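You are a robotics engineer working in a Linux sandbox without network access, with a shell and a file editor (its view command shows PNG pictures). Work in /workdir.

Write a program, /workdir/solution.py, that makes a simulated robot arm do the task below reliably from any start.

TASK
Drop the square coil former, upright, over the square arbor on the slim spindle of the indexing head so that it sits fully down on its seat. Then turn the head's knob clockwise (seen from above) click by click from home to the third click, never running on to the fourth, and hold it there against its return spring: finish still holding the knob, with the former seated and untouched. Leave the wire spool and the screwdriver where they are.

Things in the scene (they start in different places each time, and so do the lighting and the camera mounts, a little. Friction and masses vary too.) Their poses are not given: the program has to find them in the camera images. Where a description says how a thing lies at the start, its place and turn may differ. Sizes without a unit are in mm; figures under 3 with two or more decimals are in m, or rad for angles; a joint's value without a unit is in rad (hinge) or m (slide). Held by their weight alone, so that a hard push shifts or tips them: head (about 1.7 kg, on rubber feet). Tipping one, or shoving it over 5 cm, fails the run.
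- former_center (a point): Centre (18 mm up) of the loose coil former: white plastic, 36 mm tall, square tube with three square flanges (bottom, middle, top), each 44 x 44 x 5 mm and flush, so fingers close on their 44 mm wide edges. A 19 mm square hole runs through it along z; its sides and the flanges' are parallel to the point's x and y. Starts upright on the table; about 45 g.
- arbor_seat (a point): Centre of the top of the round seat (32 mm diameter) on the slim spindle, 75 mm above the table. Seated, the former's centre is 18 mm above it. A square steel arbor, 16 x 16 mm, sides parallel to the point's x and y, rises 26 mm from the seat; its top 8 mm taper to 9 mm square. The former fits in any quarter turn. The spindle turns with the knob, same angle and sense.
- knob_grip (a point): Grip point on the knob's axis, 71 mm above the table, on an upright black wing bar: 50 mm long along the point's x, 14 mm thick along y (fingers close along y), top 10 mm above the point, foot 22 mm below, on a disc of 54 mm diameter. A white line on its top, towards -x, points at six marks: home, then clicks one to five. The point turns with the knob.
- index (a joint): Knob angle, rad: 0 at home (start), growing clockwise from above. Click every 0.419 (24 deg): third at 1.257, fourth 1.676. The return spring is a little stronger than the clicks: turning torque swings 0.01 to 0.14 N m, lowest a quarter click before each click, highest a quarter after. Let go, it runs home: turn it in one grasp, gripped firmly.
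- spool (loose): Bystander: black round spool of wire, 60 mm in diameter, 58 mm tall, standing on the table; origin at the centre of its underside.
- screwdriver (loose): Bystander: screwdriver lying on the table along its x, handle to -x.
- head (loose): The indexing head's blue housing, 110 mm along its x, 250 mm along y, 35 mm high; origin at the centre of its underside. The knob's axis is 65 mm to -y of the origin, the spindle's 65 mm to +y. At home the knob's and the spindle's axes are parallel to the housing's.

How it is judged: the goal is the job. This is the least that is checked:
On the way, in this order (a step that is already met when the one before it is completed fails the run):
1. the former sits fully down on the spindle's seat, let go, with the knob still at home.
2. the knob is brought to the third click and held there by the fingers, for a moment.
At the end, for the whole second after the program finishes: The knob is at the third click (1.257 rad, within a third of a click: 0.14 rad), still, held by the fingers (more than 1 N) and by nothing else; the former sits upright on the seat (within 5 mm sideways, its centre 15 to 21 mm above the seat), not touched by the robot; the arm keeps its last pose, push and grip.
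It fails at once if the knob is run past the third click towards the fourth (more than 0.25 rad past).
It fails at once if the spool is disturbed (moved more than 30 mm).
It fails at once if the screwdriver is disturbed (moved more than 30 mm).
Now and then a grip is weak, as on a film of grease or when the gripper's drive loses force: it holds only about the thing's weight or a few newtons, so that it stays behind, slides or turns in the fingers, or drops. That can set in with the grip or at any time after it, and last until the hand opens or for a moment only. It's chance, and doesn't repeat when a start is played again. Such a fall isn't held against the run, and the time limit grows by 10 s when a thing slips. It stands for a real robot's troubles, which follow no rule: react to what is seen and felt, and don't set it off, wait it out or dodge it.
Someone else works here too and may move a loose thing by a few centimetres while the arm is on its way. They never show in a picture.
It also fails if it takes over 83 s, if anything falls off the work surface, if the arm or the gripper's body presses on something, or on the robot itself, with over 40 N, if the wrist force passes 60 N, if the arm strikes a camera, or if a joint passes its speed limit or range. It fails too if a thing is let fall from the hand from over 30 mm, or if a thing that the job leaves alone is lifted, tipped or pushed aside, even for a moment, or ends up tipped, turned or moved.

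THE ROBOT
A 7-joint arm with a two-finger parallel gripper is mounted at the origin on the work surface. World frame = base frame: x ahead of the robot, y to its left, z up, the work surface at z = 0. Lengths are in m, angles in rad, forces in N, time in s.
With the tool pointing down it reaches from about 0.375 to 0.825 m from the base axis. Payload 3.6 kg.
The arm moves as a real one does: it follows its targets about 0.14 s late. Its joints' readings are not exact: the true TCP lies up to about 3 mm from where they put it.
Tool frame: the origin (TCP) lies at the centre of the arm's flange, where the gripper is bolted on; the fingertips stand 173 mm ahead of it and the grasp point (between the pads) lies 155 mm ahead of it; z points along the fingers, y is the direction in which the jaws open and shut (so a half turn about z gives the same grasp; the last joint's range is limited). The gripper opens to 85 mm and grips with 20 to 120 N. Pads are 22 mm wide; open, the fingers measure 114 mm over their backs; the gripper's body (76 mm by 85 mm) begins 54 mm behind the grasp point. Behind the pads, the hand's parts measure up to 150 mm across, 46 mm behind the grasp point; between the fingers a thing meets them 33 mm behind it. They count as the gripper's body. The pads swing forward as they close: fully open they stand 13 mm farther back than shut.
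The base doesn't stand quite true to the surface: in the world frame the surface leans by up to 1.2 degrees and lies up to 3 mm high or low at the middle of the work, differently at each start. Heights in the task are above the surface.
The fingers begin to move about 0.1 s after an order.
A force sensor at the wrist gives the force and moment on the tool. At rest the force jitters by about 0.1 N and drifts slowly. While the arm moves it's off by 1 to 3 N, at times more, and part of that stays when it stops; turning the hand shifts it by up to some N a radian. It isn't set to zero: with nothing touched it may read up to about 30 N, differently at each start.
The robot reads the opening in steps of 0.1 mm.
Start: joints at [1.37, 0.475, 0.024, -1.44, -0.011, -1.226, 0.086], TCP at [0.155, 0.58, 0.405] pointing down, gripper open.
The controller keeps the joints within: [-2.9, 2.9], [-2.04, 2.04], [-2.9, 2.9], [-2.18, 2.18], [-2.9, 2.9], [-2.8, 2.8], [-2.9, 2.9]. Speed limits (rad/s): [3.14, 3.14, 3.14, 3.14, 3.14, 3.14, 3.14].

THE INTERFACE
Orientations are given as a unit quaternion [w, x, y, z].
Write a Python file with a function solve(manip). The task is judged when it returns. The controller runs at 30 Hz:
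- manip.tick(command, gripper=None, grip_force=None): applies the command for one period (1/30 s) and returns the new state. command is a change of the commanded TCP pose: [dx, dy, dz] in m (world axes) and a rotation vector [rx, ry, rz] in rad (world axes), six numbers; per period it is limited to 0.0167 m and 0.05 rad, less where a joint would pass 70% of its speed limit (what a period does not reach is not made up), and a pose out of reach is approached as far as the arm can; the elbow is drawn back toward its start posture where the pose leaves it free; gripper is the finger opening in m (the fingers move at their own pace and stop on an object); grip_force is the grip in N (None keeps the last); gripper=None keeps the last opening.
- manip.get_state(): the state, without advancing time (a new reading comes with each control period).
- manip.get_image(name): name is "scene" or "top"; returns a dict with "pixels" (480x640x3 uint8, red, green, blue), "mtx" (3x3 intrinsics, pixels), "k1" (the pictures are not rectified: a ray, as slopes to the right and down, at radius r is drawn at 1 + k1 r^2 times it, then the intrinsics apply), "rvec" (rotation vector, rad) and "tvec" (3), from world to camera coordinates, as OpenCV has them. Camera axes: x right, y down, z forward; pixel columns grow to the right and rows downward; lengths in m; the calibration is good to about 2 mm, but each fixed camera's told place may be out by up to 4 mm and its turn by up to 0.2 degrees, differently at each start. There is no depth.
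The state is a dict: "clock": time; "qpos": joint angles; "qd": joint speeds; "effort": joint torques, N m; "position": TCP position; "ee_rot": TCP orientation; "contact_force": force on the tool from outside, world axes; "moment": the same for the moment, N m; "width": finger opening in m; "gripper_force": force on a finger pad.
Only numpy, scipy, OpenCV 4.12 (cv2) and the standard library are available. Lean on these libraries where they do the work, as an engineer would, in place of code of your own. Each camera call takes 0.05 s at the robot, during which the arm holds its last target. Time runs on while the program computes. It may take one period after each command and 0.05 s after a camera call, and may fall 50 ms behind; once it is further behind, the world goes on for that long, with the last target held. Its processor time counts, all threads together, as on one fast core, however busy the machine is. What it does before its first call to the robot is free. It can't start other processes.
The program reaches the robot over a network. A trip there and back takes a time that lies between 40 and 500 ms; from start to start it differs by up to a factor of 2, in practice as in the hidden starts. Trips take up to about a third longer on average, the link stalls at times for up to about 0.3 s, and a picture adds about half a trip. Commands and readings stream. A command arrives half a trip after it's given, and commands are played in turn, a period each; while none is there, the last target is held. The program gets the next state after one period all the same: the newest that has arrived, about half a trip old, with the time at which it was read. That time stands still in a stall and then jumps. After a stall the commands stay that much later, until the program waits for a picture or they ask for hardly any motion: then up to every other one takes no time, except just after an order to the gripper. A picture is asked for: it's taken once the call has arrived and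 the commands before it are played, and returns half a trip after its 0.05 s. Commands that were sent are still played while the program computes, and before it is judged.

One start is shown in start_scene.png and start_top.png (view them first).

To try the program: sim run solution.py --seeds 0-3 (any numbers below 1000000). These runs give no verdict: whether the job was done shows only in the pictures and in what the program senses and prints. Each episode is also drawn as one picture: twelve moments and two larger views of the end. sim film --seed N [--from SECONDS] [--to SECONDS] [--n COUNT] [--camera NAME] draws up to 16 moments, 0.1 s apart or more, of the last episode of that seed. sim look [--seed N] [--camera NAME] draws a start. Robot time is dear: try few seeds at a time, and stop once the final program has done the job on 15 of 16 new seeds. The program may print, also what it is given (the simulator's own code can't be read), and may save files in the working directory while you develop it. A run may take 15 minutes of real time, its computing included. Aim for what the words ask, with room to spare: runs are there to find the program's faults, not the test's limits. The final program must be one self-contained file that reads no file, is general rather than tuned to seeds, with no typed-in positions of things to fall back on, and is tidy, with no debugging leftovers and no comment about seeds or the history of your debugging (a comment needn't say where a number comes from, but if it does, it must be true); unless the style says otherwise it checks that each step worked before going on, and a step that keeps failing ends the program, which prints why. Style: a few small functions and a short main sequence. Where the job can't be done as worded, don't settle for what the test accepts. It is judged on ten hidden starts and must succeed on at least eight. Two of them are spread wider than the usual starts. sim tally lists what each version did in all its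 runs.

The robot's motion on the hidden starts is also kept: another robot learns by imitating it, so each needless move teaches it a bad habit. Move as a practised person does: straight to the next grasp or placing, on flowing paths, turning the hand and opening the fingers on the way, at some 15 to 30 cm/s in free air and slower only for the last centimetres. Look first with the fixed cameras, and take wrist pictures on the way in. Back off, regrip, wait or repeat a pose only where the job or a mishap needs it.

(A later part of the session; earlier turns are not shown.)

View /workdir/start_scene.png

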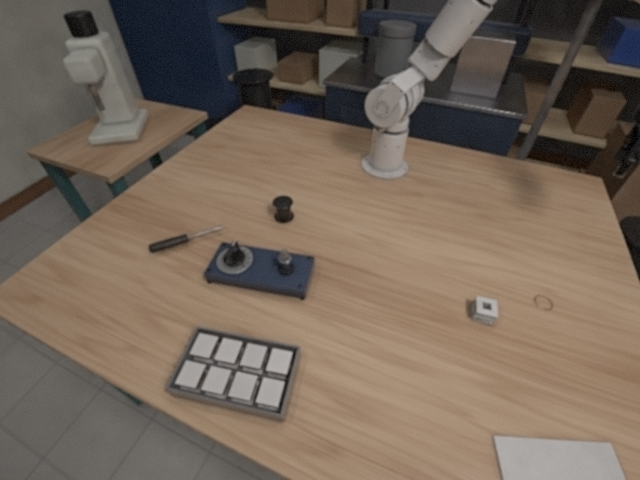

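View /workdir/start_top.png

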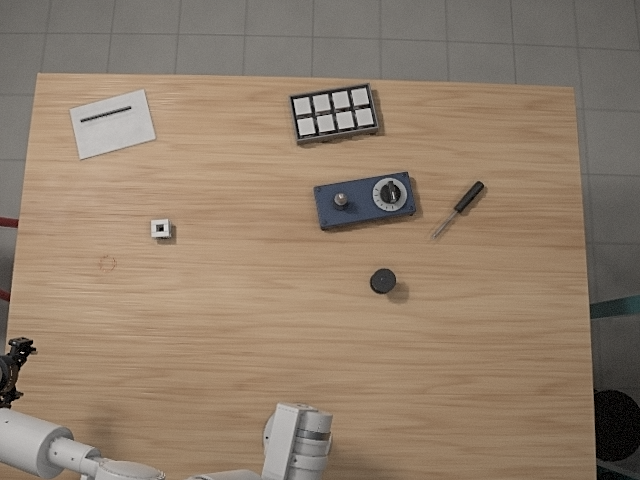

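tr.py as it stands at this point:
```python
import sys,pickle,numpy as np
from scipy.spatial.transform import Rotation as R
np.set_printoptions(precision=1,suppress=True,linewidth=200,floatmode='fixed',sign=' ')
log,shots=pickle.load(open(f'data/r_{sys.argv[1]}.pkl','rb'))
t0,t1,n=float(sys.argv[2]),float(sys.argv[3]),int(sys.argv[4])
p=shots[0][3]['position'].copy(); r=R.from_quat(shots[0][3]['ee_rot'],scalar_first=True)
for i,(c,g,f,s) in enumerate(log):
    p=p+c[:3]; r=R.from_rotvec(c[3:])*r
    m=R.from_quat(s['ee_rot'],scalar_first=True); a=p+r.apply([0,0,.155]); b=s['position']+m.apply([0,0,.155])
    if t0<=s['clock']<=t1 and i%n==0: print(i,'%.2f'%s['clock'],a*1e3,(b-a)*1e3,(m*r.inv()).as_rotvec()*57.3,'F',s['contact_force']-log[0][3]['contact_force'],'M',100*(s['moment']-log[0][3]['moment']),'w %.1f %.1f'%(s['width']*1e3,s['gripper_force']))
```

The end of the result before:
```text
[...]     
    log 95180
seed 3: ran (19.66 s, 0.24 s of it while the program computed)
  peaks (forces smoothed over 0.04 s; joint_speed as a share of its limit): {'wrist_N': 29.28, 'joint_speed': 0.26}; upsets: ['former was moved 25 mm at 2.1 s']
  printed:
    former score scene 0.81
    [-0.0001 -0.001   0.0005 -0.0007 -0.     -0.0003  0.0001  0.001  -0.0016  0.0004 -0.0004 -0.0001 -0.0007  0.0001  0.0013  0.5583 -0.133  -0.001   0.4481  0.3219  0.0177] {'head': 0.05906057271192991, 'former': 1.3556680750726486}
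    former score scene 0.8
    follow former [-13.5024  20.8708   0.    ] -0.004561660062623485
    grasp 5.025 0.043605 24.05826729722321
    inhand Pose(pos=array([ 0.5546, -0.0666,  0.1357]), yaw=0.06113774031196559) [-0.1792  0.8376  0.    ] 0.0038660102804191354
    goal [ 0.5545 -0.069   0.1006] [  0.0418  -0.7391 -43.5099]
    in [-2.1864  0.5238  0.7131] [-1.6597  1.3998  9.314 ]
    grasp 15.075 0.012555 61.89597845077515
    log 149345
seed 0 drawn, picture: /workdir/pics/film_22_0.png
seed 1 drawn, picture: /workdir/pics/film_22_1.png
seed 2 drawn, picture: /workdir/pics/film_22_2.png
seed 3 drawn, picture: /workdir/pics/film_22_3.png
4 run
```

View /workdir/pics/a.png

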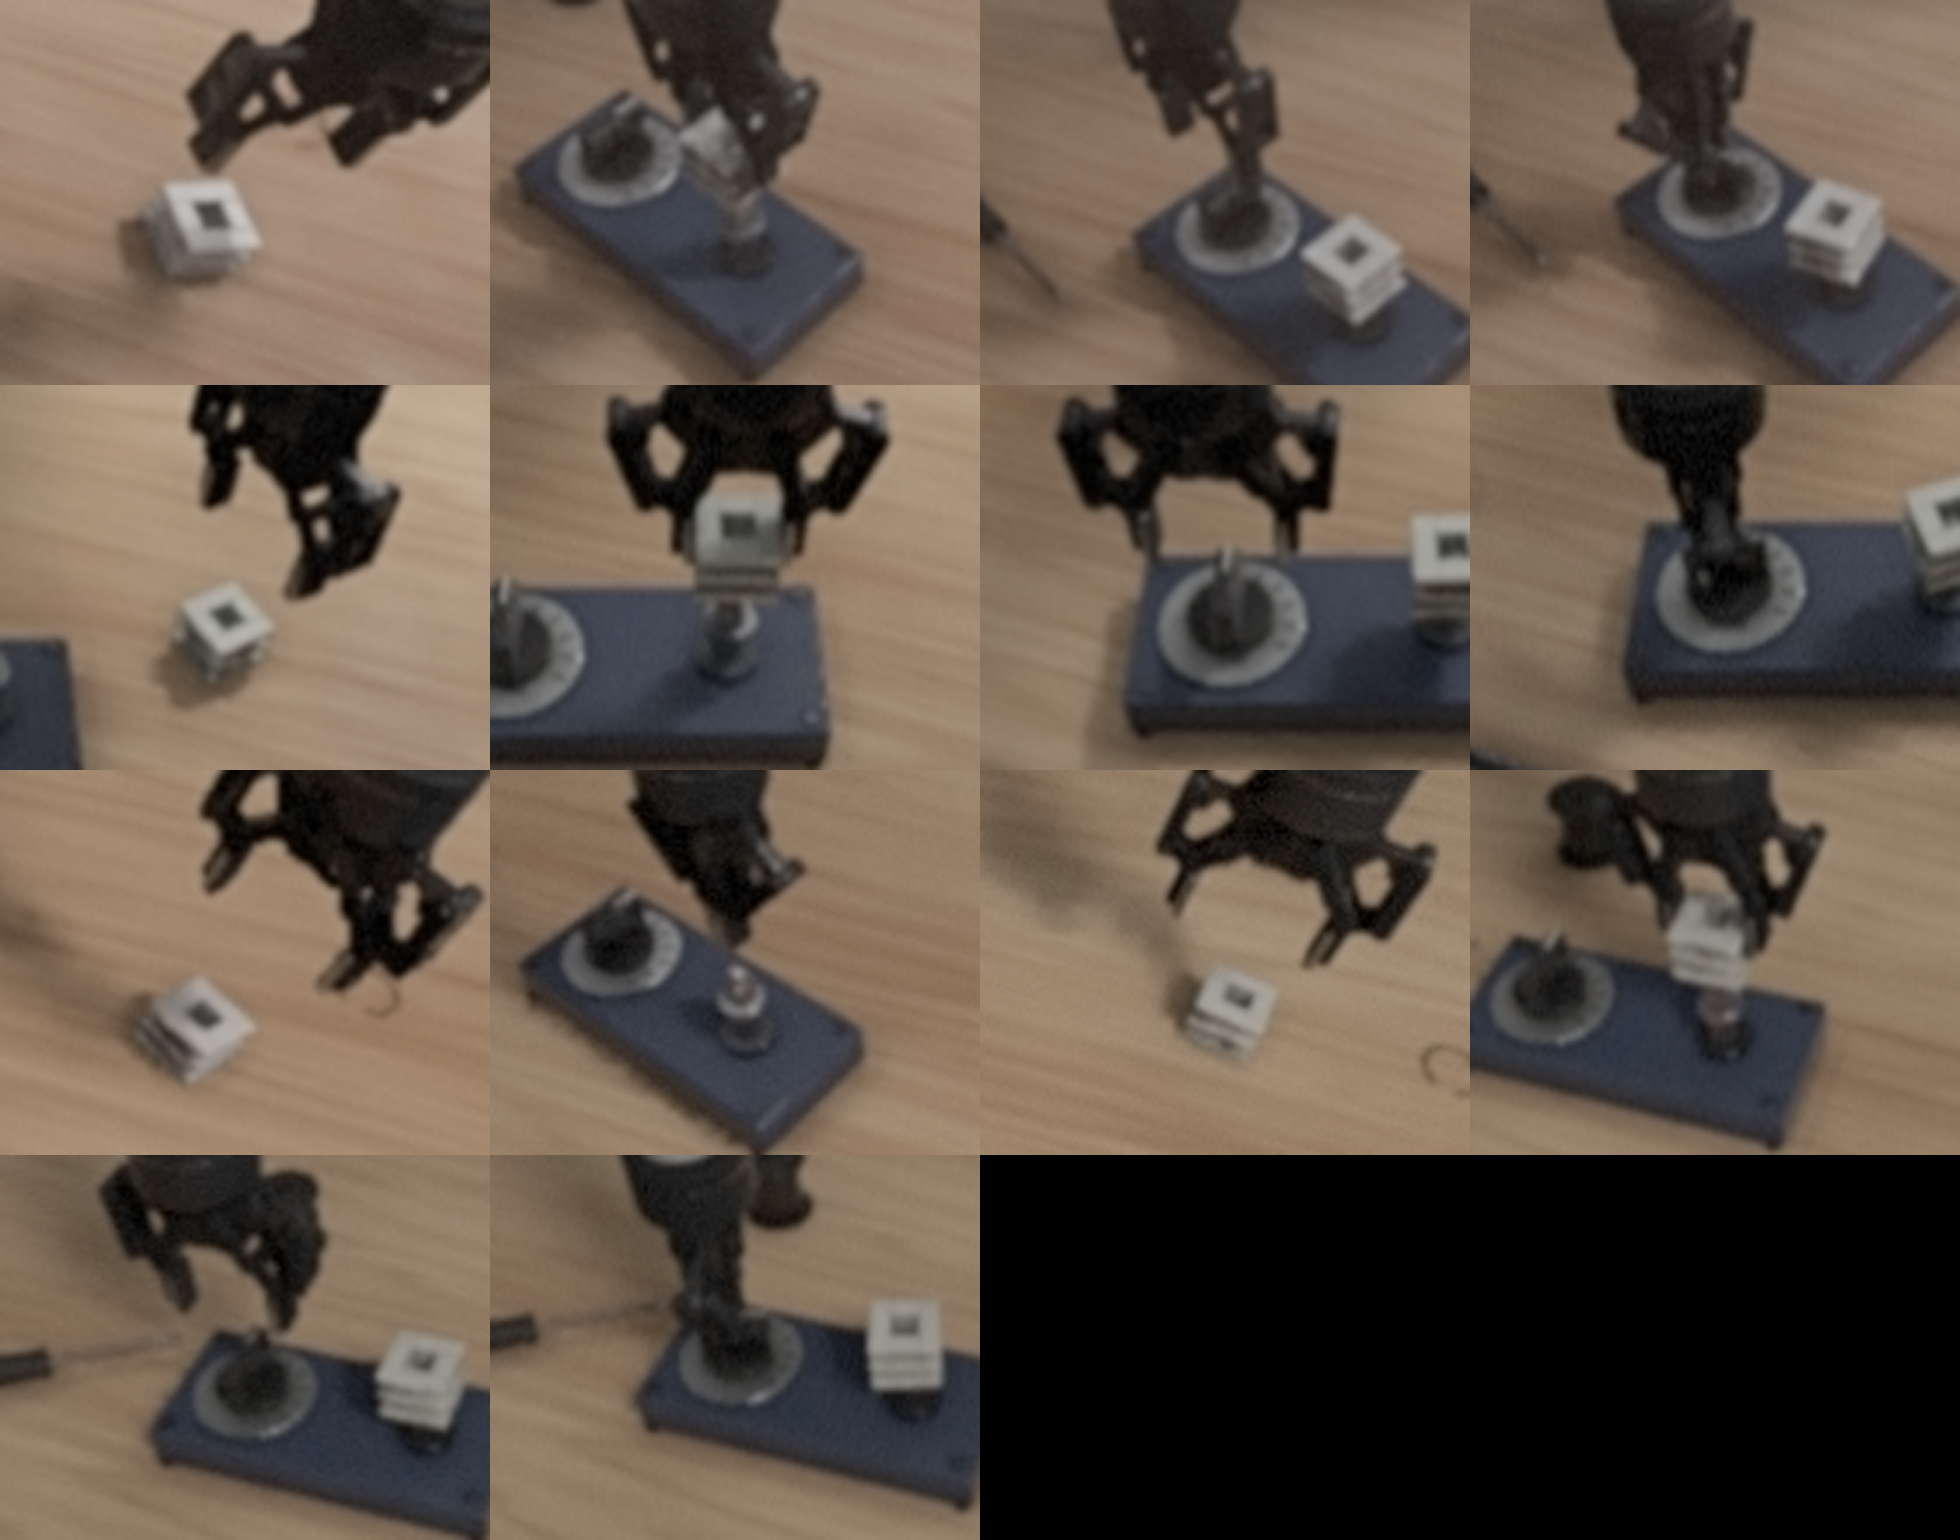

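```bash
cd /workdir; python3 tr.py 95180 5.1 8.5 3; echo; python3 tr.py 22971 8.3 19 3; sim film --seed 2 --from 5.3 --to 9 --n 12
```

```bash
cd /workdir; python3 tr.py 199222 9.3 13.3 3; echo; python3 tr.py 149345 9 12.3 3; python3 -c "import matplotlib"
```

```text
117 5.16 [ 510.9  383.0   31.7] [ 0.2 -2.0  1.1] [-0.1  0.3 -0.1] F [-2.4 -0.4  0.2] M [  7.8 -45.1   9.8] w 75.1 0.0
120 5.25 [ 510.9  383.0   31.7] [-0.7 -0.9 -0.0] [-0.2  0.3 -0.0] F [-2.0 -0.2  0.2] M [  7.2 -45.5  10.2] w 71.5 0.0
123 5.36 [ 510.9  383.0   31.7] [-2.3  0.6 -1.2] [-0.2  0.3  0.2] F [-2.1 -0.2  0.1] M [  7.9 -45.5   9.9] w 56.0 0.0
126 5.46 [ 510.9  383.0   31.7] [-3.6  2.0 -1.7] [-0.3  0.4  0.4] F [-2.6  0.3  1.9] M [ 11.0 -40.7  10.4] w 43.7 22.2
129 5.56 [ 510.9  383.0   32.0] [-2.7  1.2 -2.0] [-0.2  0.4  0.4] F [-2.6  0.5  1.3] M [ 17.5 -44.5  10.7] w 43.7 22.4
132 5.66 [ 510.9  382.8   36.4] [-2.1  0.2 -6.1] [-0.3  0.4 -0.1] F [-2.1 -0.3 -0.4] M [  7.7 -45.1  10.0] w 43.3 32.6
135 5.76 [ 511.1  381.2   45.3] [ -1.7   1.2 -14.5] [-0.2  0.3 -0.6] F [-1.9 -0.4  0.2] M [  7.7 -45.3   9.9] w 44.0 2.4
138 5.87 [ 512.0  376.1   57.8] [ -2.0   6.0 -26.1] [-0.2  0.3 -1.3] F [-2.4 -0.8 -0.1] M [  7.1 -43.7  10.1] w 44.0 1.2
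141 5.96 [ 513.6  365.9   71.8] [ -3.1  16.3 -37.6] [-0.1  0.2 -2.0] F [-2.4  0.2 -0.6] M [ 10.0 -47.5   9.8] w 44.0 1.1
144 6.05 [ 516.1  350.3   85.5] [ -5.6  31.2 -45.3] [-0.1  0.2 -2.8] F [-3.0  0.3  0.3] M [ 11.1 -46.3  10.2] w 44.0 1.0
147 6.16 [ 519.4  330.0   98.0] [ -8.5  48.2 -46.5] [-0.1  0.2 -3.3] F [-2.0  0.6 -0.2] M [ 13.2 -45.8   9.7] w 44.0 1.1
150 6.27 [ 523.3  306.0  109.1] [-10.9  63.9 -43.2] [-0.1  0.2 -3.8] F [-2.1 -1.2  0.1] M [ 12.5 -44.4   9.9] w 35.6 0.0
153 6.36 [ 527.6  279.0  118.7] [-13.2  78.9 -40.2] [-0.1  0.2 -4.3] F [-2.9  1.2 -0.1] M [ 12.9 -43.7   9.5] w 21.1 0.0
156 6.45 [ 532.4  249.8  127.0] [-15.2  92.2 -36.3] [-0.1  0.2 -4.8] F [-1.3  0.2  1.0] M [ 12.1 -44.0   9.3] w 6.3 0.0
159 6.56 [ 537.4  218.9  134.0] [-16.2  99.6 -30.4] [-0.1  0.2 -5.0] F [-0.7 -0.3 -0.5] M [ 12.3 -43.5   9.6] w 0.0 0.0
162 6.64 [ 542.5  186.8  139.9] [-17.9 110.9 -27.4] [-0.1  0.1 -5.5] F [-3.1 -0.6 -0.8] M [ 12.0 -42.8   9.6] w 0.0 0.0
165 6.73 [ 547.8  154.0  144.8] [-19.0 118.6 -23.6] [-0.1  0.1 -5.9] F [-0.5  0.3 -0.5] M [ 12.1 -42.7   9.5] w 0.0 0.0
168 6.87 [ 553.2  121.0  148.6] [-17.8 111.8 -16.9] [-0.1  0.1 -5.5] F [-1.2 -0.0  1.5] M [ 11.6 -42.2   8.9] w 0.0 0.0
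171 6.97 [ 558.4   88.3  151.6] [-18.0 113.0 -13.3] [-0.1  0.1 -5.6] F [-1.7 -0.5  0.2] M [ 12.1 -41.1   9.6] w 0.0 0.0
174 7.04 [ 563.6   56.3  153.7] [-19.2 120.7 -11.3] [-0.1  0.1 -5.9] F [-1.8  0.7  0.1] M [ 12.2 -40.7   8.6] w 0.0 0.0
177 7.15 [ 568.6   25.5  155.0] [-18.5 116.0  -7.7] [-0.2  0.1 -5.7] F [-0.4 -0.5  1.2] M [ 12.1 -40.4   8.4] w 0.0 0.0
180 7.25 [573.3  -3.8 155.6] [-17.9 112.4  -4.7] [-0.2  0.1 -5.5] F [-2.3 -0.9  0.9] M [ 12.2 -39.8   9.0] w 0.0 0.0
183 7.36 [577.7 -30.9 155.6] [-17.4 104.3  -2.3] [-0.2  0.1 -5.2] F [-2.1  0.0  0.9] M [ 12.3 -40.9   8.0] w 0.0 0.0
186 7.46 [581.7 -55.6 155.0] [-18.7  97.2  -0.9] [-0.3  0.4 -4.9] F [-1.6 -1.1 -0.3] M [ 13.3 -36.8   7.9] w 0.0 0.0
189 7.56 [585.2 -77.3 153.8] [-17.3  88.9   3.1] [-0.2  0.2 -4.5] F [-0.9 -0.6  0.7] M [ 12.9 -37.7   7.9] w 0.0 0.0
192 7.67 [588.1 -95.7 152.0] [-15.1  76.8   6.6] [-0.2  0.1 -3.9] F [-1.0 -0.5  0.6] M [ 12.9 -37.2   7.2] w 0.0 0.0
195 7.75 [ 590.5 -110.2  149.8] [-14.0  69.6   8.8] [-0.2  0.0 -3.5] F [-1.8 -0.8 -0.9] M [ 12.4 -36.9   7.7] w 0.0 0.0
198 7.86 [ 592.1 -120.4  147.2] [-11.7  54.1  10.6] [-0.2  0.0 -2.8] F [-3.1 -1.3  0.4] M [ 12.5 -36.7   7.7] w 0.0 0.0
201 7.97 [ 592.9 -125.3  144.1] [-9.2 36.0 12.2] [-0.3  0.0 -2.2] F [-1.8 -1.3  0.5] M [ 13.7 -36.5   7.7] w 0.0 0.0
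204 8.07 [ 593.0 -125.7  143.0] [-7.2 17.6 11.4] [-0.3  0.0 -1.7] F [-2.3 -0.2  1.2] M [ 13.6 -36.4   7.2] w 0.0 0.0
207 8.16 [ 593.0 -125.7  143.0] [-5.5  5.3  9.1] [-0.3  0.0 -1.2] F [-1.7 -1.3  0.7] M [ 12.2 -35.2   6.9] w 0.0 0.0

213 8.34 [ 620.1   70.5  127.3] [ 6.3 -0.9  7.3] [-0.1 -0.6 -0.3] F [-2.4 -0.6 -0.1] M [ 6.4  5.7 -6.8] w 43.5 22.8
216 8.46 [ 620.1   70.5  126.1] [ 5.8 -0.9  7.1] [-0.1 -0.5 -0.3] F [-2.8 -0.3 -0.1] M [ 7.0  6.3 -7.1] w 43.5 22.8
219 8.56 [ 620.1   70.5  124.6] [ 5.5 -0.9  7.4] [-0.1 -0.5 -0.3] F [-2.9 -0.4 -0.2] M [ 6.7  6.2 -7.1] w 43.5 22.8
222 8.66 [ 620.1   70.5  123.5] [ 5.4 -0.9  7.5] [-0.1 -0.5 -0.3] F [-3.0 -0.3 -0.2] M [ 6.8  5.9 -6.8] w 43.5 22.8
225 8.75 [ 620.1   70.5  122.2] [ 5.3 -0.9  7.6] [-0.1 -0.5 -0.3] F [-2.5 -0.3  0.0] M [ 7.1  5.6 -6.3] w 43.5 22.8
228 8.86 [ 620.1   70.5  121.0] [ 5.2 -1.0  7.3] [-0.1 -0.5 -0.3] F [-2.9 -0.5 -0.0] M [ 6.1  5.6 -7.0] w 43.5 22.8
231 8.96 [ 620.1   70.5  119.6] [ 5.2 -1.0  7.5] [-0.1 -0.5 -0.3] F [-3.0 -0.2 -0.2] M [ 6.8  6.6 -6.9] w 43.5 22.8
234 9.06 [ 620.1   70.5  119.1] [ 5.5 -0.9  7.1] [-0.1 -0.5 -0.3] F [-2.3 -0.1  1.8] M [11.9  2.5 -6.5] w 43.5 23.3
237 9.17 [ 620.1   70.5  119.1] [ 6.2 -0.7  5.6] [-0.0 -0.6 -0.3] F [-2.6 -0.3  2.0] M [12.7  2.5 -7.7] w 43.5 24.0
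240 9.26 [ 620.1   70.5  118.4] [ 6.2 -0.7  5.3] [-0.0 -0.6 -0.3] F [-2.2  0.0  2.3] M [10.7 -0.7 -6.2] w 43.5 24.6
243 9.36 [ 620.1   70.5  117.7] [ 5.9 -0.9  5.5] [-0.1 -0.6 -0.3] F [-2.3 -0.2  2.1] M [ 9.5 -0.9 -6.8] w 43.5 24.8
246 9.46 [ 620.1   70.5  117.4] [ 5.8 -0.9  5.6] [-0.1 -0.6 -0.3] F [-2.1 -0.1  1.8] M [ 9.5 -1.5 -6.5] w 43.5 25.0
249 9.56 [ 620.1   70.5  116.9] [ 5.4 -1.0  5.4] [-0.1 -0.5 -0.3] F [-2.2 -0.0  2.4] M [ 7.7  0.6 -7.1] w 43.6 25.3
252 9.66 [ 620.1   70.5  116.3] [ 5.3 -1.0  5.2] [-0.1 -0.5 -0.3] F [-2.4 -0.3  2.4] M [ 8.7 -1.8 -6.9] w 43.6 25.7
255 9.76 [ 620.1   70.5  115.7] [ 5.2 -1.0  5.3] [-0.1 -0.5 -0.3] F [-2.2 -0.2  2.4] M [ 8.2 -2.1 -6.6] w 43.6 26.0
258 9.86 [ 620.1   70.5  115.5] [ 5.2 -1.0  5.1] [-0.1 -0.5 -0.3] F [-2.2 -0.1  2.4] M [ 8.2 -2.2 -7.1] w 43.6 26.2
261 9.96 [ 620.1   70.5  114.9] [ 5.2 -1.0  5.2] [-0.1 -0.5 -0.3] F [-2.4 -0.2  2.4] M [ 8.6 -2.3 -6.7] w 43.6 26.5
264 10.06 [ 620.1   70.5  113.7] [ 3.5 -1.3  5.4] [-0.1 -0.2 -0.3] F [-2.4 -0.4 -0.5] M [ 5.7  3.9 -6.5] w 43.6 26.5
267 10.16 [ 620.1   70.5  112.2] [ 4.1 -1.2  6.5] [-0.1 -0.3 -0.3] F [-2.5 -0.5  0.1] M [ 6.8  5.6 -6.8] w 43.6 26.5
270 10.26 [ 620.1   70.5  111.0] [ 4.4 -1.1  7.2] [-0.1 -0.3 -0.3] F [-3.0 -0.4  0.6] M [ 3.9 18.6 -6.8] w 43.6 26.5
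273 10.36 [ 620.1   70.5  110.4] [ 4.7 -1.1  6.7] [-0.1 -0.4 -0.3] F [-3.0 -0.5  0.5] M [ 3.3 17.6 -6.9] w 43.6 26.5
276 10.46 [ 620.1   70.5  108.9] [ 4.8 -1.1  6.8] [-0.1 -0.4 -0.3] F [-3.1 -0.4  0.4] M [ 2.7 16.9 -7.1] w 43.6 26.5
279 10.56 [ 620.1   70.5  107.9] [ 4.9 -1.1  6.9] [-0.1 -0.4 -0.3] F [-3.1 -0.5  0.2] M [ 3.6 17.6 -6.2] w 43.6 26.5
282 10.67 [ 620.1   70.5  106.6] [ 5.0 -1.0  7.1] [-0.1 -0.4 -0.3] F [-3.3 -0.4  0.5] M [ 2.5 17.3 -6.4] w 43.6 26.6
285 10.76 [ 620.1   70.5  105.8] [ 5.0 -1.0  6.8] [-0.1 -0.4 -0.3] F [-3.5 -0.4  0.1] M [ 3.1 18.4 -5.7] w 43.6 26.6
288 10.85 [ 620.1   70.5  104.4] [ 5.1 -1.0  7.1] [-0.1 -0.4 -0.3] F [-3.4 -0.2  0.5] M [ 2.8 18.6 -7.0] w 43.6 26.6
291 10.96 [ 620.1   70.5  103.2] [ 5.1 -1.0  7.1] [-0.1 -0.4 -0.3] F [-3.1 -0.2  0.6] M [ 2.7 19.1 -7.0] w 43.6 26.5
294 11.05 [ 620.1   70.5  102.2] [ 5.1 -1.0  7.1] [-0.1 -0.4 -0.3] F [-3.4 -0.3  0.4] M [ 2.2 19.8 -6.4] w 43.6 26.5
297 11.16 [ 620.1   70.5  100.9] [ 5.1 -1.0  7.1] [-0.1 -0.4 -0.3] F [-3.2 -0.5 -0.1] M [ 2.4 20.1 -6.5] w 43.6 26.5
300 11.26 [ 620.1   70.5   99.9] [ 5.1 -1.0  7.0] [-0.1 -0.4 -0.3] F [-3.2 -0.5  0.5] M [ 2.1 20.2 -6.7] w 43.6 26.5
303 11.36 [ 620.1   70.5   98.8] [ 5.1 -1.0  7.1] [-0.1 -0.5 -0.3] F [-3.2 -0.5  0.6] M [ 2.3 21.1 -6.7] w 43.6 26.5
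306 11.46 [ 620.1   70.5   97.6] [ 4.9 -1.1  7.0] [-0.1 -0.4 -0.3] F [-4.1 -0.9  0.8] M [-2.4 35.7 -6.1] w 43.6 26.5
309 11.55 [ 620.1   70.5   97.1] [ 4.8 -1.2  6.5] [-0.1 -0.4 -0.3] F [-5.0 -1.2  1.7] M [-8.1 56.6 -6.2] w 43.6 26.5
312 11.66 [ 620.1   70.5   97.1] [ 4.6 -1.4  5.4] [-0.1 -0.4 -0.3] F [-6.9 -1.6  4.4] M [-11.7  88.9  -5.6] w 43.6 26.7
315 11.75 [ 620.1   70.5  100.3] [ 4.6 -1.6  1.7] [-0.1 -0.4 -0.3] F [-8.4 -1.3  7.2] M [-12.8 118.1  -4.8] w 43.6 27.0
318 11.86 [ 620.1   70.5  100.3] [ 4.6 -1.6  1.5] [-0.1 -0.4 -0.3] F [-9.0 -1.5  8.2] M [-13.8 125.0  -4.9] w 43.6 27.1
321 11.96 [ 620.1   70.5  100.3] [ 4.6 -1.6  1.5] [-0.1 -0.4 -0.3] F [-8.5 -1.6  7.7] M [-14.7 114.8  -4.9] w 43.6 27.1
324 12.06 [ 620.1   70.5  100.3] [ 4.5 -1.7  1.5] [-0.1 -0.4 -0.3] F [-6.2 -1.2  6.7] M [-7.7 69.7 -5.4] w 43.6 27.1
327 12.16 [ 620.1   70.5  100.3] [ 4.4 -1.7  1.5] [-0.1 -0.4 -0.3] F [-5.0 -1.1  6.0] M [-6.1 50.4 -4.8] w 43.6 27.1
330 12.26 [ 620.1   70.5  100.3] [ 4.4 -1.7  1.5] [-0.1 -0.4 -0.3] F [-4.7 -1.0  5.7] M [-4.8 41.1 -4.8] w 43.6 27.1
333 12.37 [ 620.1   70.5  100.3] [ 4.3 -1.7  1.6] [-0.1 -0.3 -0.3] F [-3.5 -1.1  4.7] M [-3.2 16.4 -4.9] w 43.6 27.0
336 12.46 [ 620.1   70.5  100.9] [ 4.0 -1.5  0.6] [-0.1 -0.3 -0.3] F [-3.0 -0.5  0.1] M [ 6.3  6.4 -6.8] w 49.4 0.0
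339 12.56 [ 620.1   70.4  109.9] [ 4.0 -1.0 -8.0] [-0.1 -0.3 -0.3] F [-2.6 -0.4  0.6] M [ 6.3  6.6 -7.2] w 63.2 0.0
342 12.67 [ 620.6   68.8  127.3] [  3.7   1.3 -25.0] [-0.1 -0.3 -0.2] F [-2.7  0.0  0.8] M [ 8.4  5.5 -6.0] w 64.0 0.0
345 12.76 [ 624.9   54.4  143.9] [ -0.9  15.6 -38.9] [-0.1 -0.2 -0.2] F [-3.3 -0.4  0.3] M [ 6.4  6.3 -6.2] w 64.0 0.0
348 12.86 [ 632.5   28.9  146.9] [ -8.1  41.0 -30.2] [-0.1 -0.2 -0.2] F [-2.9 -0.1 -0.6] M [ 8.1  6.7 -6.6] w 64.0 0.0
351 12.96 [ 640.5    2.4  144.0] [-13.5  62.8  -9.8] [-0.1 -0.4 -0.1] F [-2.6  1.6  2.0] M [15.9  8.9 -6.5] w 64.0 0.0
354 13.04 [647.8 -21.9 138.2] [-16.1  74.0   6.8] [-0.1 -0.6 -0.0] F [-3.3  0.9  2.4] M [13.6  7.1 -6.2] w 64.0 0.0
357 13.16 [653.6 -41.3 130.3] [-13.3  65.5  21.6] [-0.1 -0.8 -0.2] F [-3.2  0.3  2.0] M [ 7.3  4.6 -6.4] w 64.0 0.0
360 13.26 [656.9 -52.2 120.9] [-9.1 51.0 29.3] [-0.0 -0.9 -0.3] F [-1.9  0.6  0.2] M [ 7.2  6.0 -6.7] w 64.0 0.0
363 13.34 [657.3 -53.7 115.6] [-4.0 31.7 29.9] [-0.0 -0.8 -0.4] F [-1.4 -0.7  0.1] M [ 5.7  4.1 -7.6] w 64.0 0.0
366 13.46 [657.3 -53.7 115.6] [  1.1   3.6  20.6] [-0.3 -0.7 -1.0] F [-2.3 -3.5  0.6] M [-8.8  1.8 -6.9] w 64.0 0.0
369 13.83 [657.3 -53.7 112.3] [ 5.6  4.5  7.8] [ 0.0 -0.5  0.2] F [-2.1  0.5  0.1] M [13.3  5.2 -6.7] w 64.0 0.0
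372 13.93 [657.3 -53.7 104.2] [  5.6   2.9  15.7] [-0.0 -0.5  0.0] F [-2.7 -0.1  0.2] M [ 6.3  6.4 -6.6] w 64.0 0.0
375 14.03 [657.3 -53.7  93.9] [  6.0   1.4  25.2] [-0.0 -0.6 -0.1] F [-2.6 -0.6  0.4] M [ 5.9  7.3 -6.7] w 55.8 0.0
378 14.12 [657.3 -53.7  84.0] [  7.8   0.4  31.5] [-0.0 -0.8 -0.1] F [-2.0 -0.3  1.1] M [ 5.5  3.0 -6.7] w 41.2 0.0
381 14.22 [657.3 -53.7  77.2] [ 7.2 -0.1 29.6] [-0.0 -0.7 -0.2] F [-2.9 -0.4  1.7] M [ 6.4  5.9 -6.8] w 40.0 0.0
384 14.32 [657.3 -53.7  75.6] [ 6.2 -0.6 20.6] [-0.0 -0.6 -0.2] F [-3.0 -0.0  0.8] M [ 6.4  6.0 -7.0] w 40.0 0.0
387 14.43 [657.3 -53.7  75.6] [ 5.6 -1.0 11.4] [-0.1 -0.5 -0.2] F [-2.4 -0.3 -0.1] M [ 7.3  6.3 -6.0] w 40.0 0.0
390 14.53 [657.3 -53.7  75.6] [ 5.2 -1.2  5.9] [-0.1 -0.4 -0.3] F [-3.0  0.0 -0.1] M [ 7.0  6.5 -7.0] w 40.0 0.0
393 14.61 [657.3 -53.7  75.6] [ 5.3 -1.3  4.5] [-0.1 -0.5 -0.3] F [-2.7 -0.1  0.4] M [ 6.9  5.9 -6.5] w 40.0 0.0
396 14.72 [657.3 -53.7  75.6] [ 5.3 -1.4  4.2] [-0.1 -0.5 -0.3] F [-2.6 -0.2  0.4] M [ 6.6  5.6 -6.4] w 29.2 0.0
399 14.82 [657.3 -53.7  75.6] [ 5.3 -1.4  4.1] [-0.1 -0.5 -0.3] F [-2.5 -0.5  0.6] M [ 8.9  6.5 -5.8] w 14.2 0.2
402 14.93 [657.3 -53.7  75.6] [ 5.3 -1.3  4.2] [-0.1 -0.5 -0.2] F [-4.3 -0.4  6.3] M [12.7 42.3 -1.9] w 12.4 61.6
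405 15.03 [657.3 -53.7  75.6] [ 5.3 -1.3  4.2] [-0.1 -0.5  1.1] F [-4.2 -0.3  5.6] M [17.0 41.4 -1.2] w 12.4 61.7
408 15.12 [657.3 -53.7  75.6] [ 5.3 -1.3  4.2] [-0.1 -0.5  4.5] F [-4.3 -0.2  5.7] M [15.3 40.7 -1.4] w 12.4 61.7
411 15.22 [657.3 -53.7  75.6] [ 5.3 -1.4  4.2] [-0.2 -0.5  8.8] F [-3.0  1.3  4.3] M [49.6 14.9 -1.0] w 12.4 61.5
414 15.32 [657.3 -53.7  75.6] [ 5.3 -1.6  4.1] [-0.3 -0.6 12.0] F [-2.2  0.8 10.8] M [ 41.7   4.4   2.2] w 12.4 62.4
417 15.43 [657.3 -53.7  75.6] [ 5.4 -1.9  4.2] [-0.3 -0.6 13.1] F [-2.4 -0.3 11.6] M [ 24.7   7.5   4.8] w 12.4 62.4
420 15.53 [657.3 -53.7  75.6] [ 5.5 -2.4  4.2] [-0.4 -0.6 12.0] F [-3.1  0.3 10.8] M [ 10.1   4.6   2.4] w 12.4 62.4
423 15.63 [657.3 -53.7  75.6] [ 5.5 -2.9  4.2] [-0.4 -0.6  8.1] F [-3.2 -0.8 10.3] M [-0.6  5.1 -3.1] w 12.4 62.3
426 15.72 [657.3 -53.7  75.6] [ 5.5 -3.3  4.2] [-0.5 -0.6  5.8] F [-3.1 -0.6 10.3] M [-7.8  5.9 -3.5] w 12.4 62.3
429 15.82 [657.3 -53.7  75.6] [ 5.5 -3.6  4.2] [-0.5 -0.6  6.5] F [-3.1  0.1 10.3] M [-1.0  5.8 -0.7] w 12.4 62.4
432 15.93 [657.3 -53.7  75.6] [ 5.5 -3.8  4.2] [-0.5 -0.6  9.6] F [-3.2  0.1 10.5] M [-2.8  5.5  1.6] w 12.4 62.3
435 16.03 [657.3 -53.7  75.6] [ 5.4 -4.0  4.2] [-0.5 -0.6 12.6] F [-3.8  0.2 10.6] M [ 6.9  5.0  4.2] w 12.4 62.3
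438 16.12 [657.3 -53.7  75.6] [ 5.4 -4.3  4.2] [-0.6 -0.6 14.4] F [-3.6  0.0 10.1] M [-0.8  4.9  7.8] w 12.4 62.3
441 16.23 [657.3 -53.7  75.6] [ 5.3 -4.8  4.2] [-0.6 -0.6 13.1] F [-3.7  0.8 10.6] M [-5.1  7.1  7.0] w 12.4 62.4
444 16.32 [657.3 -53.7  75.6] [ 5.1 -5.3  4.3] [-0.6 -0.5  9.9] F [-3.4  0.9 11.2] M [-8.5  9.9  1.7] w 12.4 62.4
447 16.43 [657.3 -53.7  75.6] [ 5.0 -5.7  4.3] [-0.6 -0.5  6.7] F [-3.5  0.4 11.1] M [-11.5  10.3   0.5] w 12.4 62.4
450 16.52 [657.3 -53.7  75.6] [ 4.8 -6.0  4.3] [-0.7 -0.5  6.8] F [-4.2  0.8 10.4] M [-10.8   9.9   3.4] w 12.4 62.4
453 16.62 [657.3 -53.7  75.6] [ 4.7 -6.2  4.3] [-0.7 -0.4  9.7] F [-3.9  1.0 10.8] M [-10.2   9.9   5.3] w 12.4 62.4
456 16.73 [657.3 -53.7  75.6] [ 4.6 -6.4  4.3] [-0.7 -0.4 12.8] F [-4.1  1.8 10.6] M [-4.5  9.5  8.4] w 12.4 62.4
459 16.82 [657.3 -53.7  75.6] [ 4.4 -6.7  4.3] [-0.7 -0.3 14.3] F [-4.1  1.9 10.2] M [-3.9  9.6 12.5] w 12.4 62.4
462 16.93 [657.3 -53.7  75.6] [ 4.2 -7.0  4.3] [-0.8 -0.3 13.4] F [-3.5  1.6 10.9] M [-8.5 10.3 12.4] w 12.4 62.3
465 17.01 [657.3 -53.7  75.6] [ 3.9 -7.3  4.3] [-0.8 -0.2 10.7] F [-3.9  1.5 10.8] M [-9.9  9.1  7.6] w 12.4 62.4
468 17.12 [657.3 -53.7  75.6] [ 3.6 -7.7  4.3] [-0.9 -0.1  5.8] F [-4.0  2.0 10.3] M [-11.9   9.8   5.6] w 12.4 62.4
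471 17.23 [657.3 -53.7  75.6] [ 3.3 -7.9  4.3] [-0.9 -0.1  2.1] F [-4.2  2.1  9.7] M [-16.5   9.4   9.8] w 12.4 62.3
474 17.32 [657.3 -53.7  75.6] [ 3.2 -8.0  4.3] [-0.9 -0.1  0.4] F [-4.7  2.4 10.3] M [-4.3 20.7 11.1] w 12.4 62.4
477 17.43 [657.3 -53.7  75.6] [ 3.2 -8.0  4.2] [-0.9 -0.0 -0.2] F [-7.2  2.5 17.7] M [-1.9 72.8 12.7] w 12.4 63.2
480 17.52 [657.3 -53.7  75.6] [ 3.4 -8.0  4.1] [-1.0  0.1 -0.3] F [-10.3   2.8  25.7] M [   2.2  138.8   13.9] w 12.4 64.3
483 17.62 [657.3 -53.7  75.6] [ 3.4 -8.0  4.1] [-1.0  0.1 -0.3] F [-12.8   3.2  25.1] M [   6.6  180.8   13.7] w 12.4 64.3
486 17.73 [657.3 -53.7  75.6] [ 3.4 -8.0  4.1] [-1.0  0.1 -0.3] F [-11.0   2.8  24.2] M [   1.6  144.9   13.7] w 12.4 64.2
picture: /workdir/pics/part_0_2.png
```

```text
237 9.32 [594.3 -86.0 119.7] [ 1.0 -0.4  6.2] [-0.3  0.0 -0.1] F [ 3.4 -5.2 -0.2] M [-22.7  18.8   9.3] w 43.6 22.5
240 9.43 [594.3 -86.0 118.2] [ 0.6 -0.3  6.1] [-0.3  0.1 -0.1] F [ 2.0 -4.6  1.2] M [-12.6  47.4   8.9] w 43.6 22.6
243 9.53 [594.3 -86.0 117.3] [ 0.3 -0.1  5.4] [-0.2  0.1 -0.1] F [ 0.1 -3.9  2.2] M [  2.0  88.9   8.9] w 43.6 22.7
246 9.62 [593.7 -85.8 117.7] [ 0.8 -0.3  3.8] [-0.2  0.1 -0.1] F [-1.6 -3.3  6.6] M [  18.0  130.0    9.2] w 43.6 23.1
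249 9.72 [593.6 -85.7 120.4] [ 0.8 -0.2 -0.5] [-0.2  0.1 -0.1] F [-1.3 -3.7 -0.2] M [   7.3  104.6   10.0] w 43.6 22.7
252 9.82 [593.6 -85.7 118.9] [ 0.8 -0.1 -0.2] [-0.2  0.2 -0.1] F [-1.2 -3.6  0.5] M [  12.8  116.2   10.8] w 43.6 22.7
255 9.93 [593.5 -85.7 117.4] [ 0.8 -0.2  0.8] [-0.2  0.2 -0.1] F [-0.5 -3.7  0.4] M [   7.5  101.6   10.9] w 43.6 22.7
258 10.02 [593.5 -85.7 115.9] [ 0.8 -0.2  2.2] [-0.2  0.2 -0.1] F [-1.6 -3.6  0.8] M [  11.3  112.1   10.7] w 43.6 22.7
261 10.12 [593.5 -85.7 114.4] [ 0.7 -0.3  3.3] [-0.3  0.3 -0.1] F [ 0.6 -3.6  0.2] M [  3.4  75.3  10.4] w 43.6 22.7
264 10.21 [593.5 -85.7 112.9] [ 0.7 -0.4  4.3] [-0.3  0.2 -0.1] F [ 0.3 -3.9  0.3] M [-0.5 77.9 10.9] w 43.6 22.7
267 10.32 [593.5 -85.7 111.4] [ 0.6 -0.4  4.8] [-0.3  0.2 -0.1] F [-0.0 -4.0  0.7] M [  0.6  86.9  10.8] w 43.6 22.7
270 10.43 [593.5 -85.7 109.9] [ 0.6 -0.4  5.5] [-0.3  0.1 -0.1] F [-0.4 -3.9  0.7] M [  3.7  97.6  11.3] w 43.6 22.7
273 10.53 [593.5 -85.7 108.4] [ 0.7 -0.3  6.3] [-0.3  0.1 -0.1] F [-1.3 -3.6  0.7] M [   8.7  112.0   11.5] w 43.6 22.7
276 10.62 [593.3 -85.6 107.4] [ 0.9 -0.3  6.7] [-0.3  0.0 -0.1] F [-1.8 -3.5  1.0] M [  12.6  122.9   11.8] w 43.6 22.7
279 10.72 [593.3 -85.6 106.8] [ 0.9 -0.3  6.4] [-0.2 -0.0 -0.1] F [-2.4 -3.5  1.0] M [  15.7  132.4   11.9] w 43.6 22.7
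282 10.82 [593.1 -85.6 106.0] [ 1.3 -0.3  6.5] [-0.2 -0.1 -0.1] F [-1.8 -3.8  0.9] M [  11.5  121.5   12.0] w 43.6 22.7
285 10.93 [593.1 -85.6 105.5] [ 1.5 -0.3  6.5] [-0.3 -0.2 -0.1] F [-1.8 -3.4  0.7] M [  12.8  122.0   12.3] w 43.6 22.7
288 11.03 [593.1 -85.6 104.6] [ 1.5 -0.3  6.9] [-0.3 -0.2 -0.1] F [-1.8 -3.3  1.0] M [  12.7  122.1   11.6] w 43.6 22.7
291 11.12 [593.1 -85.6 104.0] [ 1.5 -0.3  7.0] [-0.3 -0.2 -0.1] F [-2.0 -3.6  0.7] M [  11.5  120.1   11.3] w 43.6 22.7
294 11.22 [593.1 -85.6 103.5] [ 1.5 -0.3  6.9] [-0.3 -0.3 -0.1] F [-1.7 -3.4  0.8] M [  12.0  121.7   11.7] w 43.6 22.7
297 11.32 [593.1 -85.6 103.1] [ 1.5 -0.2  7.0] [-0.3 -0.3 -0.1] F [-2.3 -3.4  0.7] M [  12.8  124.7   11.3] w 43.6 22.7
300 11.43 [593.1 -85.6 102.8] [ 1.5 -0.2  6.8] [-0.3 -0.3 -0.1] F [-2.1 -3.5  0.7] M [  14.6  128.4   12.1] w 43.6 22.7
303 11.53 [593.1 -85.6 101.8] [ 1.5 -0.2  7.2] [-0.3 -0.3 -0.1] F [-2.1 -3.4  0.6] M [  14.2  125.1   11.2] w 43.6 22.7
306 11.61 [593.1 -85.6 101.7] [ 1.5 -0.2  6.9] [-0.3 -0.3 -0.1] F [-2.3 -3.3  0.8] M [  15.1  126.3   11.1] w 43.6 22.7
309 11.72 [593.1 -85.6 101.5] [ 1.5 -0.2  6.6] [-0.3 -0.3 -0.1] F [-2.1 -3.3  1.1] M [  14.8  126.8   11.8] w 43.6 22.7
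312 11.82 [593.1 -85.6 100.9] [ 1.5 -0.2  6.5] [-0.3 -0.3 -0.1] F [-1.9 -3.3  1.1] M [  14.5  125.3   11.7] w 43.6 22.7
315 11.91 [593.1 -85.6 100.1] [ 1.5 -0.2  6.9] [-0.3 -0.3 -0.1] F [-1.9 -3.4  1.0] M [  14.5  125.0   11.9] w 43.6 22.7
318 12.03 [593.1 -85.6  99.9] [ 1.5 -0.2  6.9] [-0.3 -0.3 -0.1] F [-2.0 -3.4  0.6] M [  14.6  126.4   11.4] w 43.6 22.7
321 12.12 [593.1 -85.6  99.6] [ 1.5 -0.2  6.8] [-0.3 -0.3 -0.1] F [-1.8 -3.4  0.9] M [  14.6  126.4   11.8] w 43.6 22.7
324 12.22 [593.1 -85.6  98.9] [ 1.4 -0.2  6.8] [-0.3 -0.3 -0.1] F [-2.1 -3.1  0.8] M [  14.7  126.7   11.9] w 43.6 22.7
327 12.32 [593.1 -85.6  98.4] [ 1.4 -0.2  6.9] [-0.3 -0.3 -0.1] F [-2.2 -3.0  0.8] M [  15.2  127.6   11.8] w 43.6 22.7
330 12.40 [593.1 -85.6  97.9] [ 1.4 -0.2  7.0] [-0.3 -0.3 -0.1] F [-2.3 -3.0  1.0] M [  15.6  128.3   12.1] w 43.6 22.7
333 12.53 [593.1 -85.6  97.9] [ 1.4 -0.2  6.4] [-0.3 -0.3 -0.1] F [-2.1 -3.0  0.8] M [  15.7  128.5   12.3] w 43.6 22.7
336 12.62 [593.1 -85.6  97.4] [ 1.5 -0.2  6.7] [-0.3 -0.3 -0.1] F [-2.5 -2.8  3.7] M [  23.3  141.2   12.6] w 43.6 22.9
339 12.72 [593.1 -85.6 101.5] [ 1.5 -0.2  2.4] [-0.3 -0.3 -0.1] F [-3.5 -2.3  6.9] M [  32.2  161.3   12.7] w 43.6 23.2
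342 12.82 [593.1 -85.6 102.6] [ 1.6 -0.2  1.3] [-0.3 -0.3 -0.1] F [-3.9 -2.1  9.1] M [  37.8  173.9   12.9] w 43.6 23.4
345 12.93 [593.1 -85.6 102.6] [ 1.6 -0.2  1.2] [-0.3 -0.3 -0.1] F [-4.8 -2.0 11.0] M [  43.0  190.8   13.1] w 43.6 23.6
348 13.01 [593.1 -85.6 102.6] [ 1.5 -0.2  1.3] [-0.3 -0.3 -0.1] F [-2.0 -2.5 10.4] M [  39.3  139.2   11.7] w 43.6 23.6
351 13.12 [593.1 -85.6 102.6] [ 1.3 -0.2  1.4] [-0.3 -0.2 -0.1] F [ 1.5 -3.1  6.6] M [ 22.5  65.2  10.2] w 43.6 23.4
354 13.22 [593.1 -85.6 102.6] [ 1.3 -0.2  1.4] [-0.3 -0.2 -0.1] F [ 1.9 -3.4  5.8] M [ 18.9  54.2   9.4] w 43.6 23.3

222 9.09 [554.6 -69.0 122.2] [-0.0  0.0  6.9] [-0.2 -0.1  0.0] F [-0.1 -0.8 -0.3] M [-0.8  1.0  4.5] w 43.6 22.7
225 9.19 [554.6 -69.0 120.7] [-0.1 -0.0  6.9] [-0.2 -0.1  0.0] F [-0.2 -1.1 -0.2] M [-1.5  1.1  4.3] w 43.6 22.7
228 9.29 [554.6 -69.0 119.2] [-0.1 -0.0  6.9] [-0.2 -0.1  0.0] F [-0.4 -1.1 -0.1] M [-1.4  1.2  4.0] w 43.6 22.7
231 9.37 [554.6 -69.0 117.7] [-0.2 -0.0  7.2] [-0.2 -0.1  0.0] F [-0.7 -0.8 -0.1] M [-2.2  6.1  3.9] w 43.6 22.7
234 9.49 [554.6 -69.0 116.2] [-1.0  0.1  6.8] [-0.2  0.1  0.0] F [-0.4 -1.1 -0.0] M [-2.0  4.6  3.5] w 43.6 22.7
237 9.59 [554.6 -69.0 115.1] [-1.3 -0.0  6.4] [-0.2  0.1  0.0] F [-2.5 -1.2  1.7] M [-2.9 45.0  3.8] w 43.6 22.8
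240 9.69 [554.0 -68.9 115.1] [-0.9 -0.4  4.9] [-0.2  0.1  0.0] F [-4.6 -1.1  3.4] M [-3.9 95.5  3.8] w 43.6 22.9
243 9.78 [553.0 -68.8 116.5] [ 0.0 -0.8  2.4] [-0.2  0.1 -0.0] F [-6.5  0.0  8.2] M [  19.7  135.4    2.3] w 43.6 23.3
246 9.88 [552.1 -68.6 117.4] [ 0.6 -1.5 -0.4] [-0.2  0.1 -0.1] F [-5.2 -0.9  1.2] M [   5.3  108.0    3.6] w 43.6 22.8
249 9.98 [552.1 -68.6 115.9] [ 0.5 -2.0  0.5] [-0.2  0.1 -0.2] F [-5.1 -0.2  1.6] M [  21.1  102.6    4.3] w 43.6 22.8
252 10.09 [552.1 -68.6 114.4] [ 0.4 -1.9  1.6] [-0.2  0.1 -0.1] F [-3.1 -0.8  0.7] M [-1.7 61.8  3.6] w 43.6 22.8
255 10.18 [552.1 -68.6 112.9] [ 0.2 -1.8  3.4] [-0.3  0.1 -0.1] F [-1.0 -1.0 -0.4] M [-3.8 18.6  3.7] w 43.6 22.7
258 10.29 [552.1 -68.6 111.4] [ 0.1 -1.5  4.9] [-0.3 -0.0 -0.1] F [-0.4 -1.4 -0.1] M [-3.8  8.4  4.0] w 43.6 22.7
261 10.39 [552.1 -68.6 109.9] [ 0.0 -1.0  6.0] [-0.2 -0.1 -0.1] F [-0.5 -0.8 -0.4] M [-3.1  7.2  3.8] w 43.6 22.7
264 10.49 [552.1 -68.6 108.4] [-0.0 -0.5  6.9] [-0.2 -0.1 -0.0] F [-1.4 -1.2  0.1] M [-3.7 14.3  3.3] w 43.6 22.7
267 10.59 [552.1 -68.6 107.0] [ 0.0 -0.2  7.6] [-0.2 -0.2  0.0] F [-1.6 -1.0 -0.1] M [-5.2 25.6  3.7] w 43.6 22.7
270 10.69 [552.1 -68.6 106.3] [ 0.0  0.0  7.8] [-0.2 -0.2 -0.1] F [-2.2 -1.3  0.1] M [-6.9 42.8  2.7] w 43.6 22.7
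273 10.80 [552.0 -68.6 105.9] [ 0.1  0.3  6.9] [-0.2 -0.3 -0.1] F [-2.8 -1.0  0.3] M [-5.0 52.4  2.5] w 43.6 22.7
276 10.90 [552.0 -68.6 104.7] [ 0.2  0.4  6.2] [-0.2 -0.2 -0.0] F [-2.6 -1.4 -0.0] M [-4.0 48.7  2.5] w 43.6 22.7
279 10.97 [552.0 -68.6 103.2] [ 0.2  0.5  6.4] [-0.2 -0.2  0.0] F [-2.1 -1.2  0.1] M [-3.4 44.5  2.7] w 43.6 22.7
282 11.08 [552.0 -68.6 101.7] [ 0.3  0.5  6.8] [-0.2 -0.2  0.0] F [-1.9 -0.8 -0.1] M [-3.8 40.9  2.3] w 43.6 22.7
285 11.18 [552.0 -68.6 100.7] [ 0.2  0.5  6.7] [-0.2 -0.2  0.1] F [-1.4 -0.6  0.1] M [-3.2 32.6  2.3] w 43.6 22.7
288 11.28 [552.0 -68.6  99.2] [ 0.2  0.4  7.0] [-0.2 -0.2  0.1] F [-1.4 -1.0 -0.3] M [-3.0 24.1  3.0] w 43.6 22.7
291 11.37 [552.0 -68.6  97.7] [ 0.3  0.3  7.4] [-0.2 -0.2  0.1] F [-0.9 -0.7  0.1] M [-2.3 18.7  3.2] w 43.6 22.7
294 11.48 [552.0 -68.6  96.4] [ 0.3  0.2  7.3] [-0.2 -0.2  0.1] F [-1.1 -1.0 -0.5] M [-1.8 10.4  3.4] w 43.6 22.7
297 11.59 [552.0 -68.6  95.7] [ 0.3  0.1  6.4] [-0.2 -0.2  0.1] F [-0.4 -1.0 -0.5] M [-1.6  2.5  3.2] w 43.6 22.7
300 11.69 [552.0 -68.6  97.0] [ 0.4  0.2  4.3] [-0.3 -0.2  0.1] F [-2.9 -0.3 11.2] M [-4.2 54.7  2.4] w 43.6 23.6
303 11.79 [552.0 -68.6 101.4] [ 0.5  0.2 -0.2] [-0.3 -0.2  0.2] F [-6.0 -0.1 21.0] M [   5.7  111.9    0.3] w 43.6 24.4
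306 11.88 [552.0 -68.6 101.4] [ 0.5  0.2 -0.3] [-0.4 -0.2  0.2] F [-8.1  0.5 28.2] M [ 16.9 156.3  -2.0] w 43.6 25.1
309 11.99 [552.0 -68.6 101.4] [ 0.6  0.3 -0.3] [-0.5 -0.2  0.4] F [-8.3 -0.1 26.8] M [ 11.8 157.7  -8.1] w 43.6 25.0
312 12.08 [552.0 -68.6 101.4] [ 0.3  0.3 -0.2] [-0.5 -0.1  0.4] F [-2.3 -1.0 18.5] M [-3.6 38.5 -6.4] w 43.6 24.3
315 12.18 [552.0 -68.6 101.4] [ 0.2  0.3 -0.2] [-0.5 -0.1  0.4] F [-0.4 -1.2 16.6] M [-5.9  1.5 -4.4] w 43.6 24.1
318 12.29 [552.0 -68.6 101.4] [ 0.2  0.3 -0.1] [-0.5 -0.1  0.4] F [-0.1 -1.1 16.2] M [-6.1  1.6 -3.3] w 43.6 24.1
Traceback (most recent call last):
  File "<string>", line 1, in <module>
    import matplotlib
ModuleNotFoundError: No module named 'matplotlib'
```

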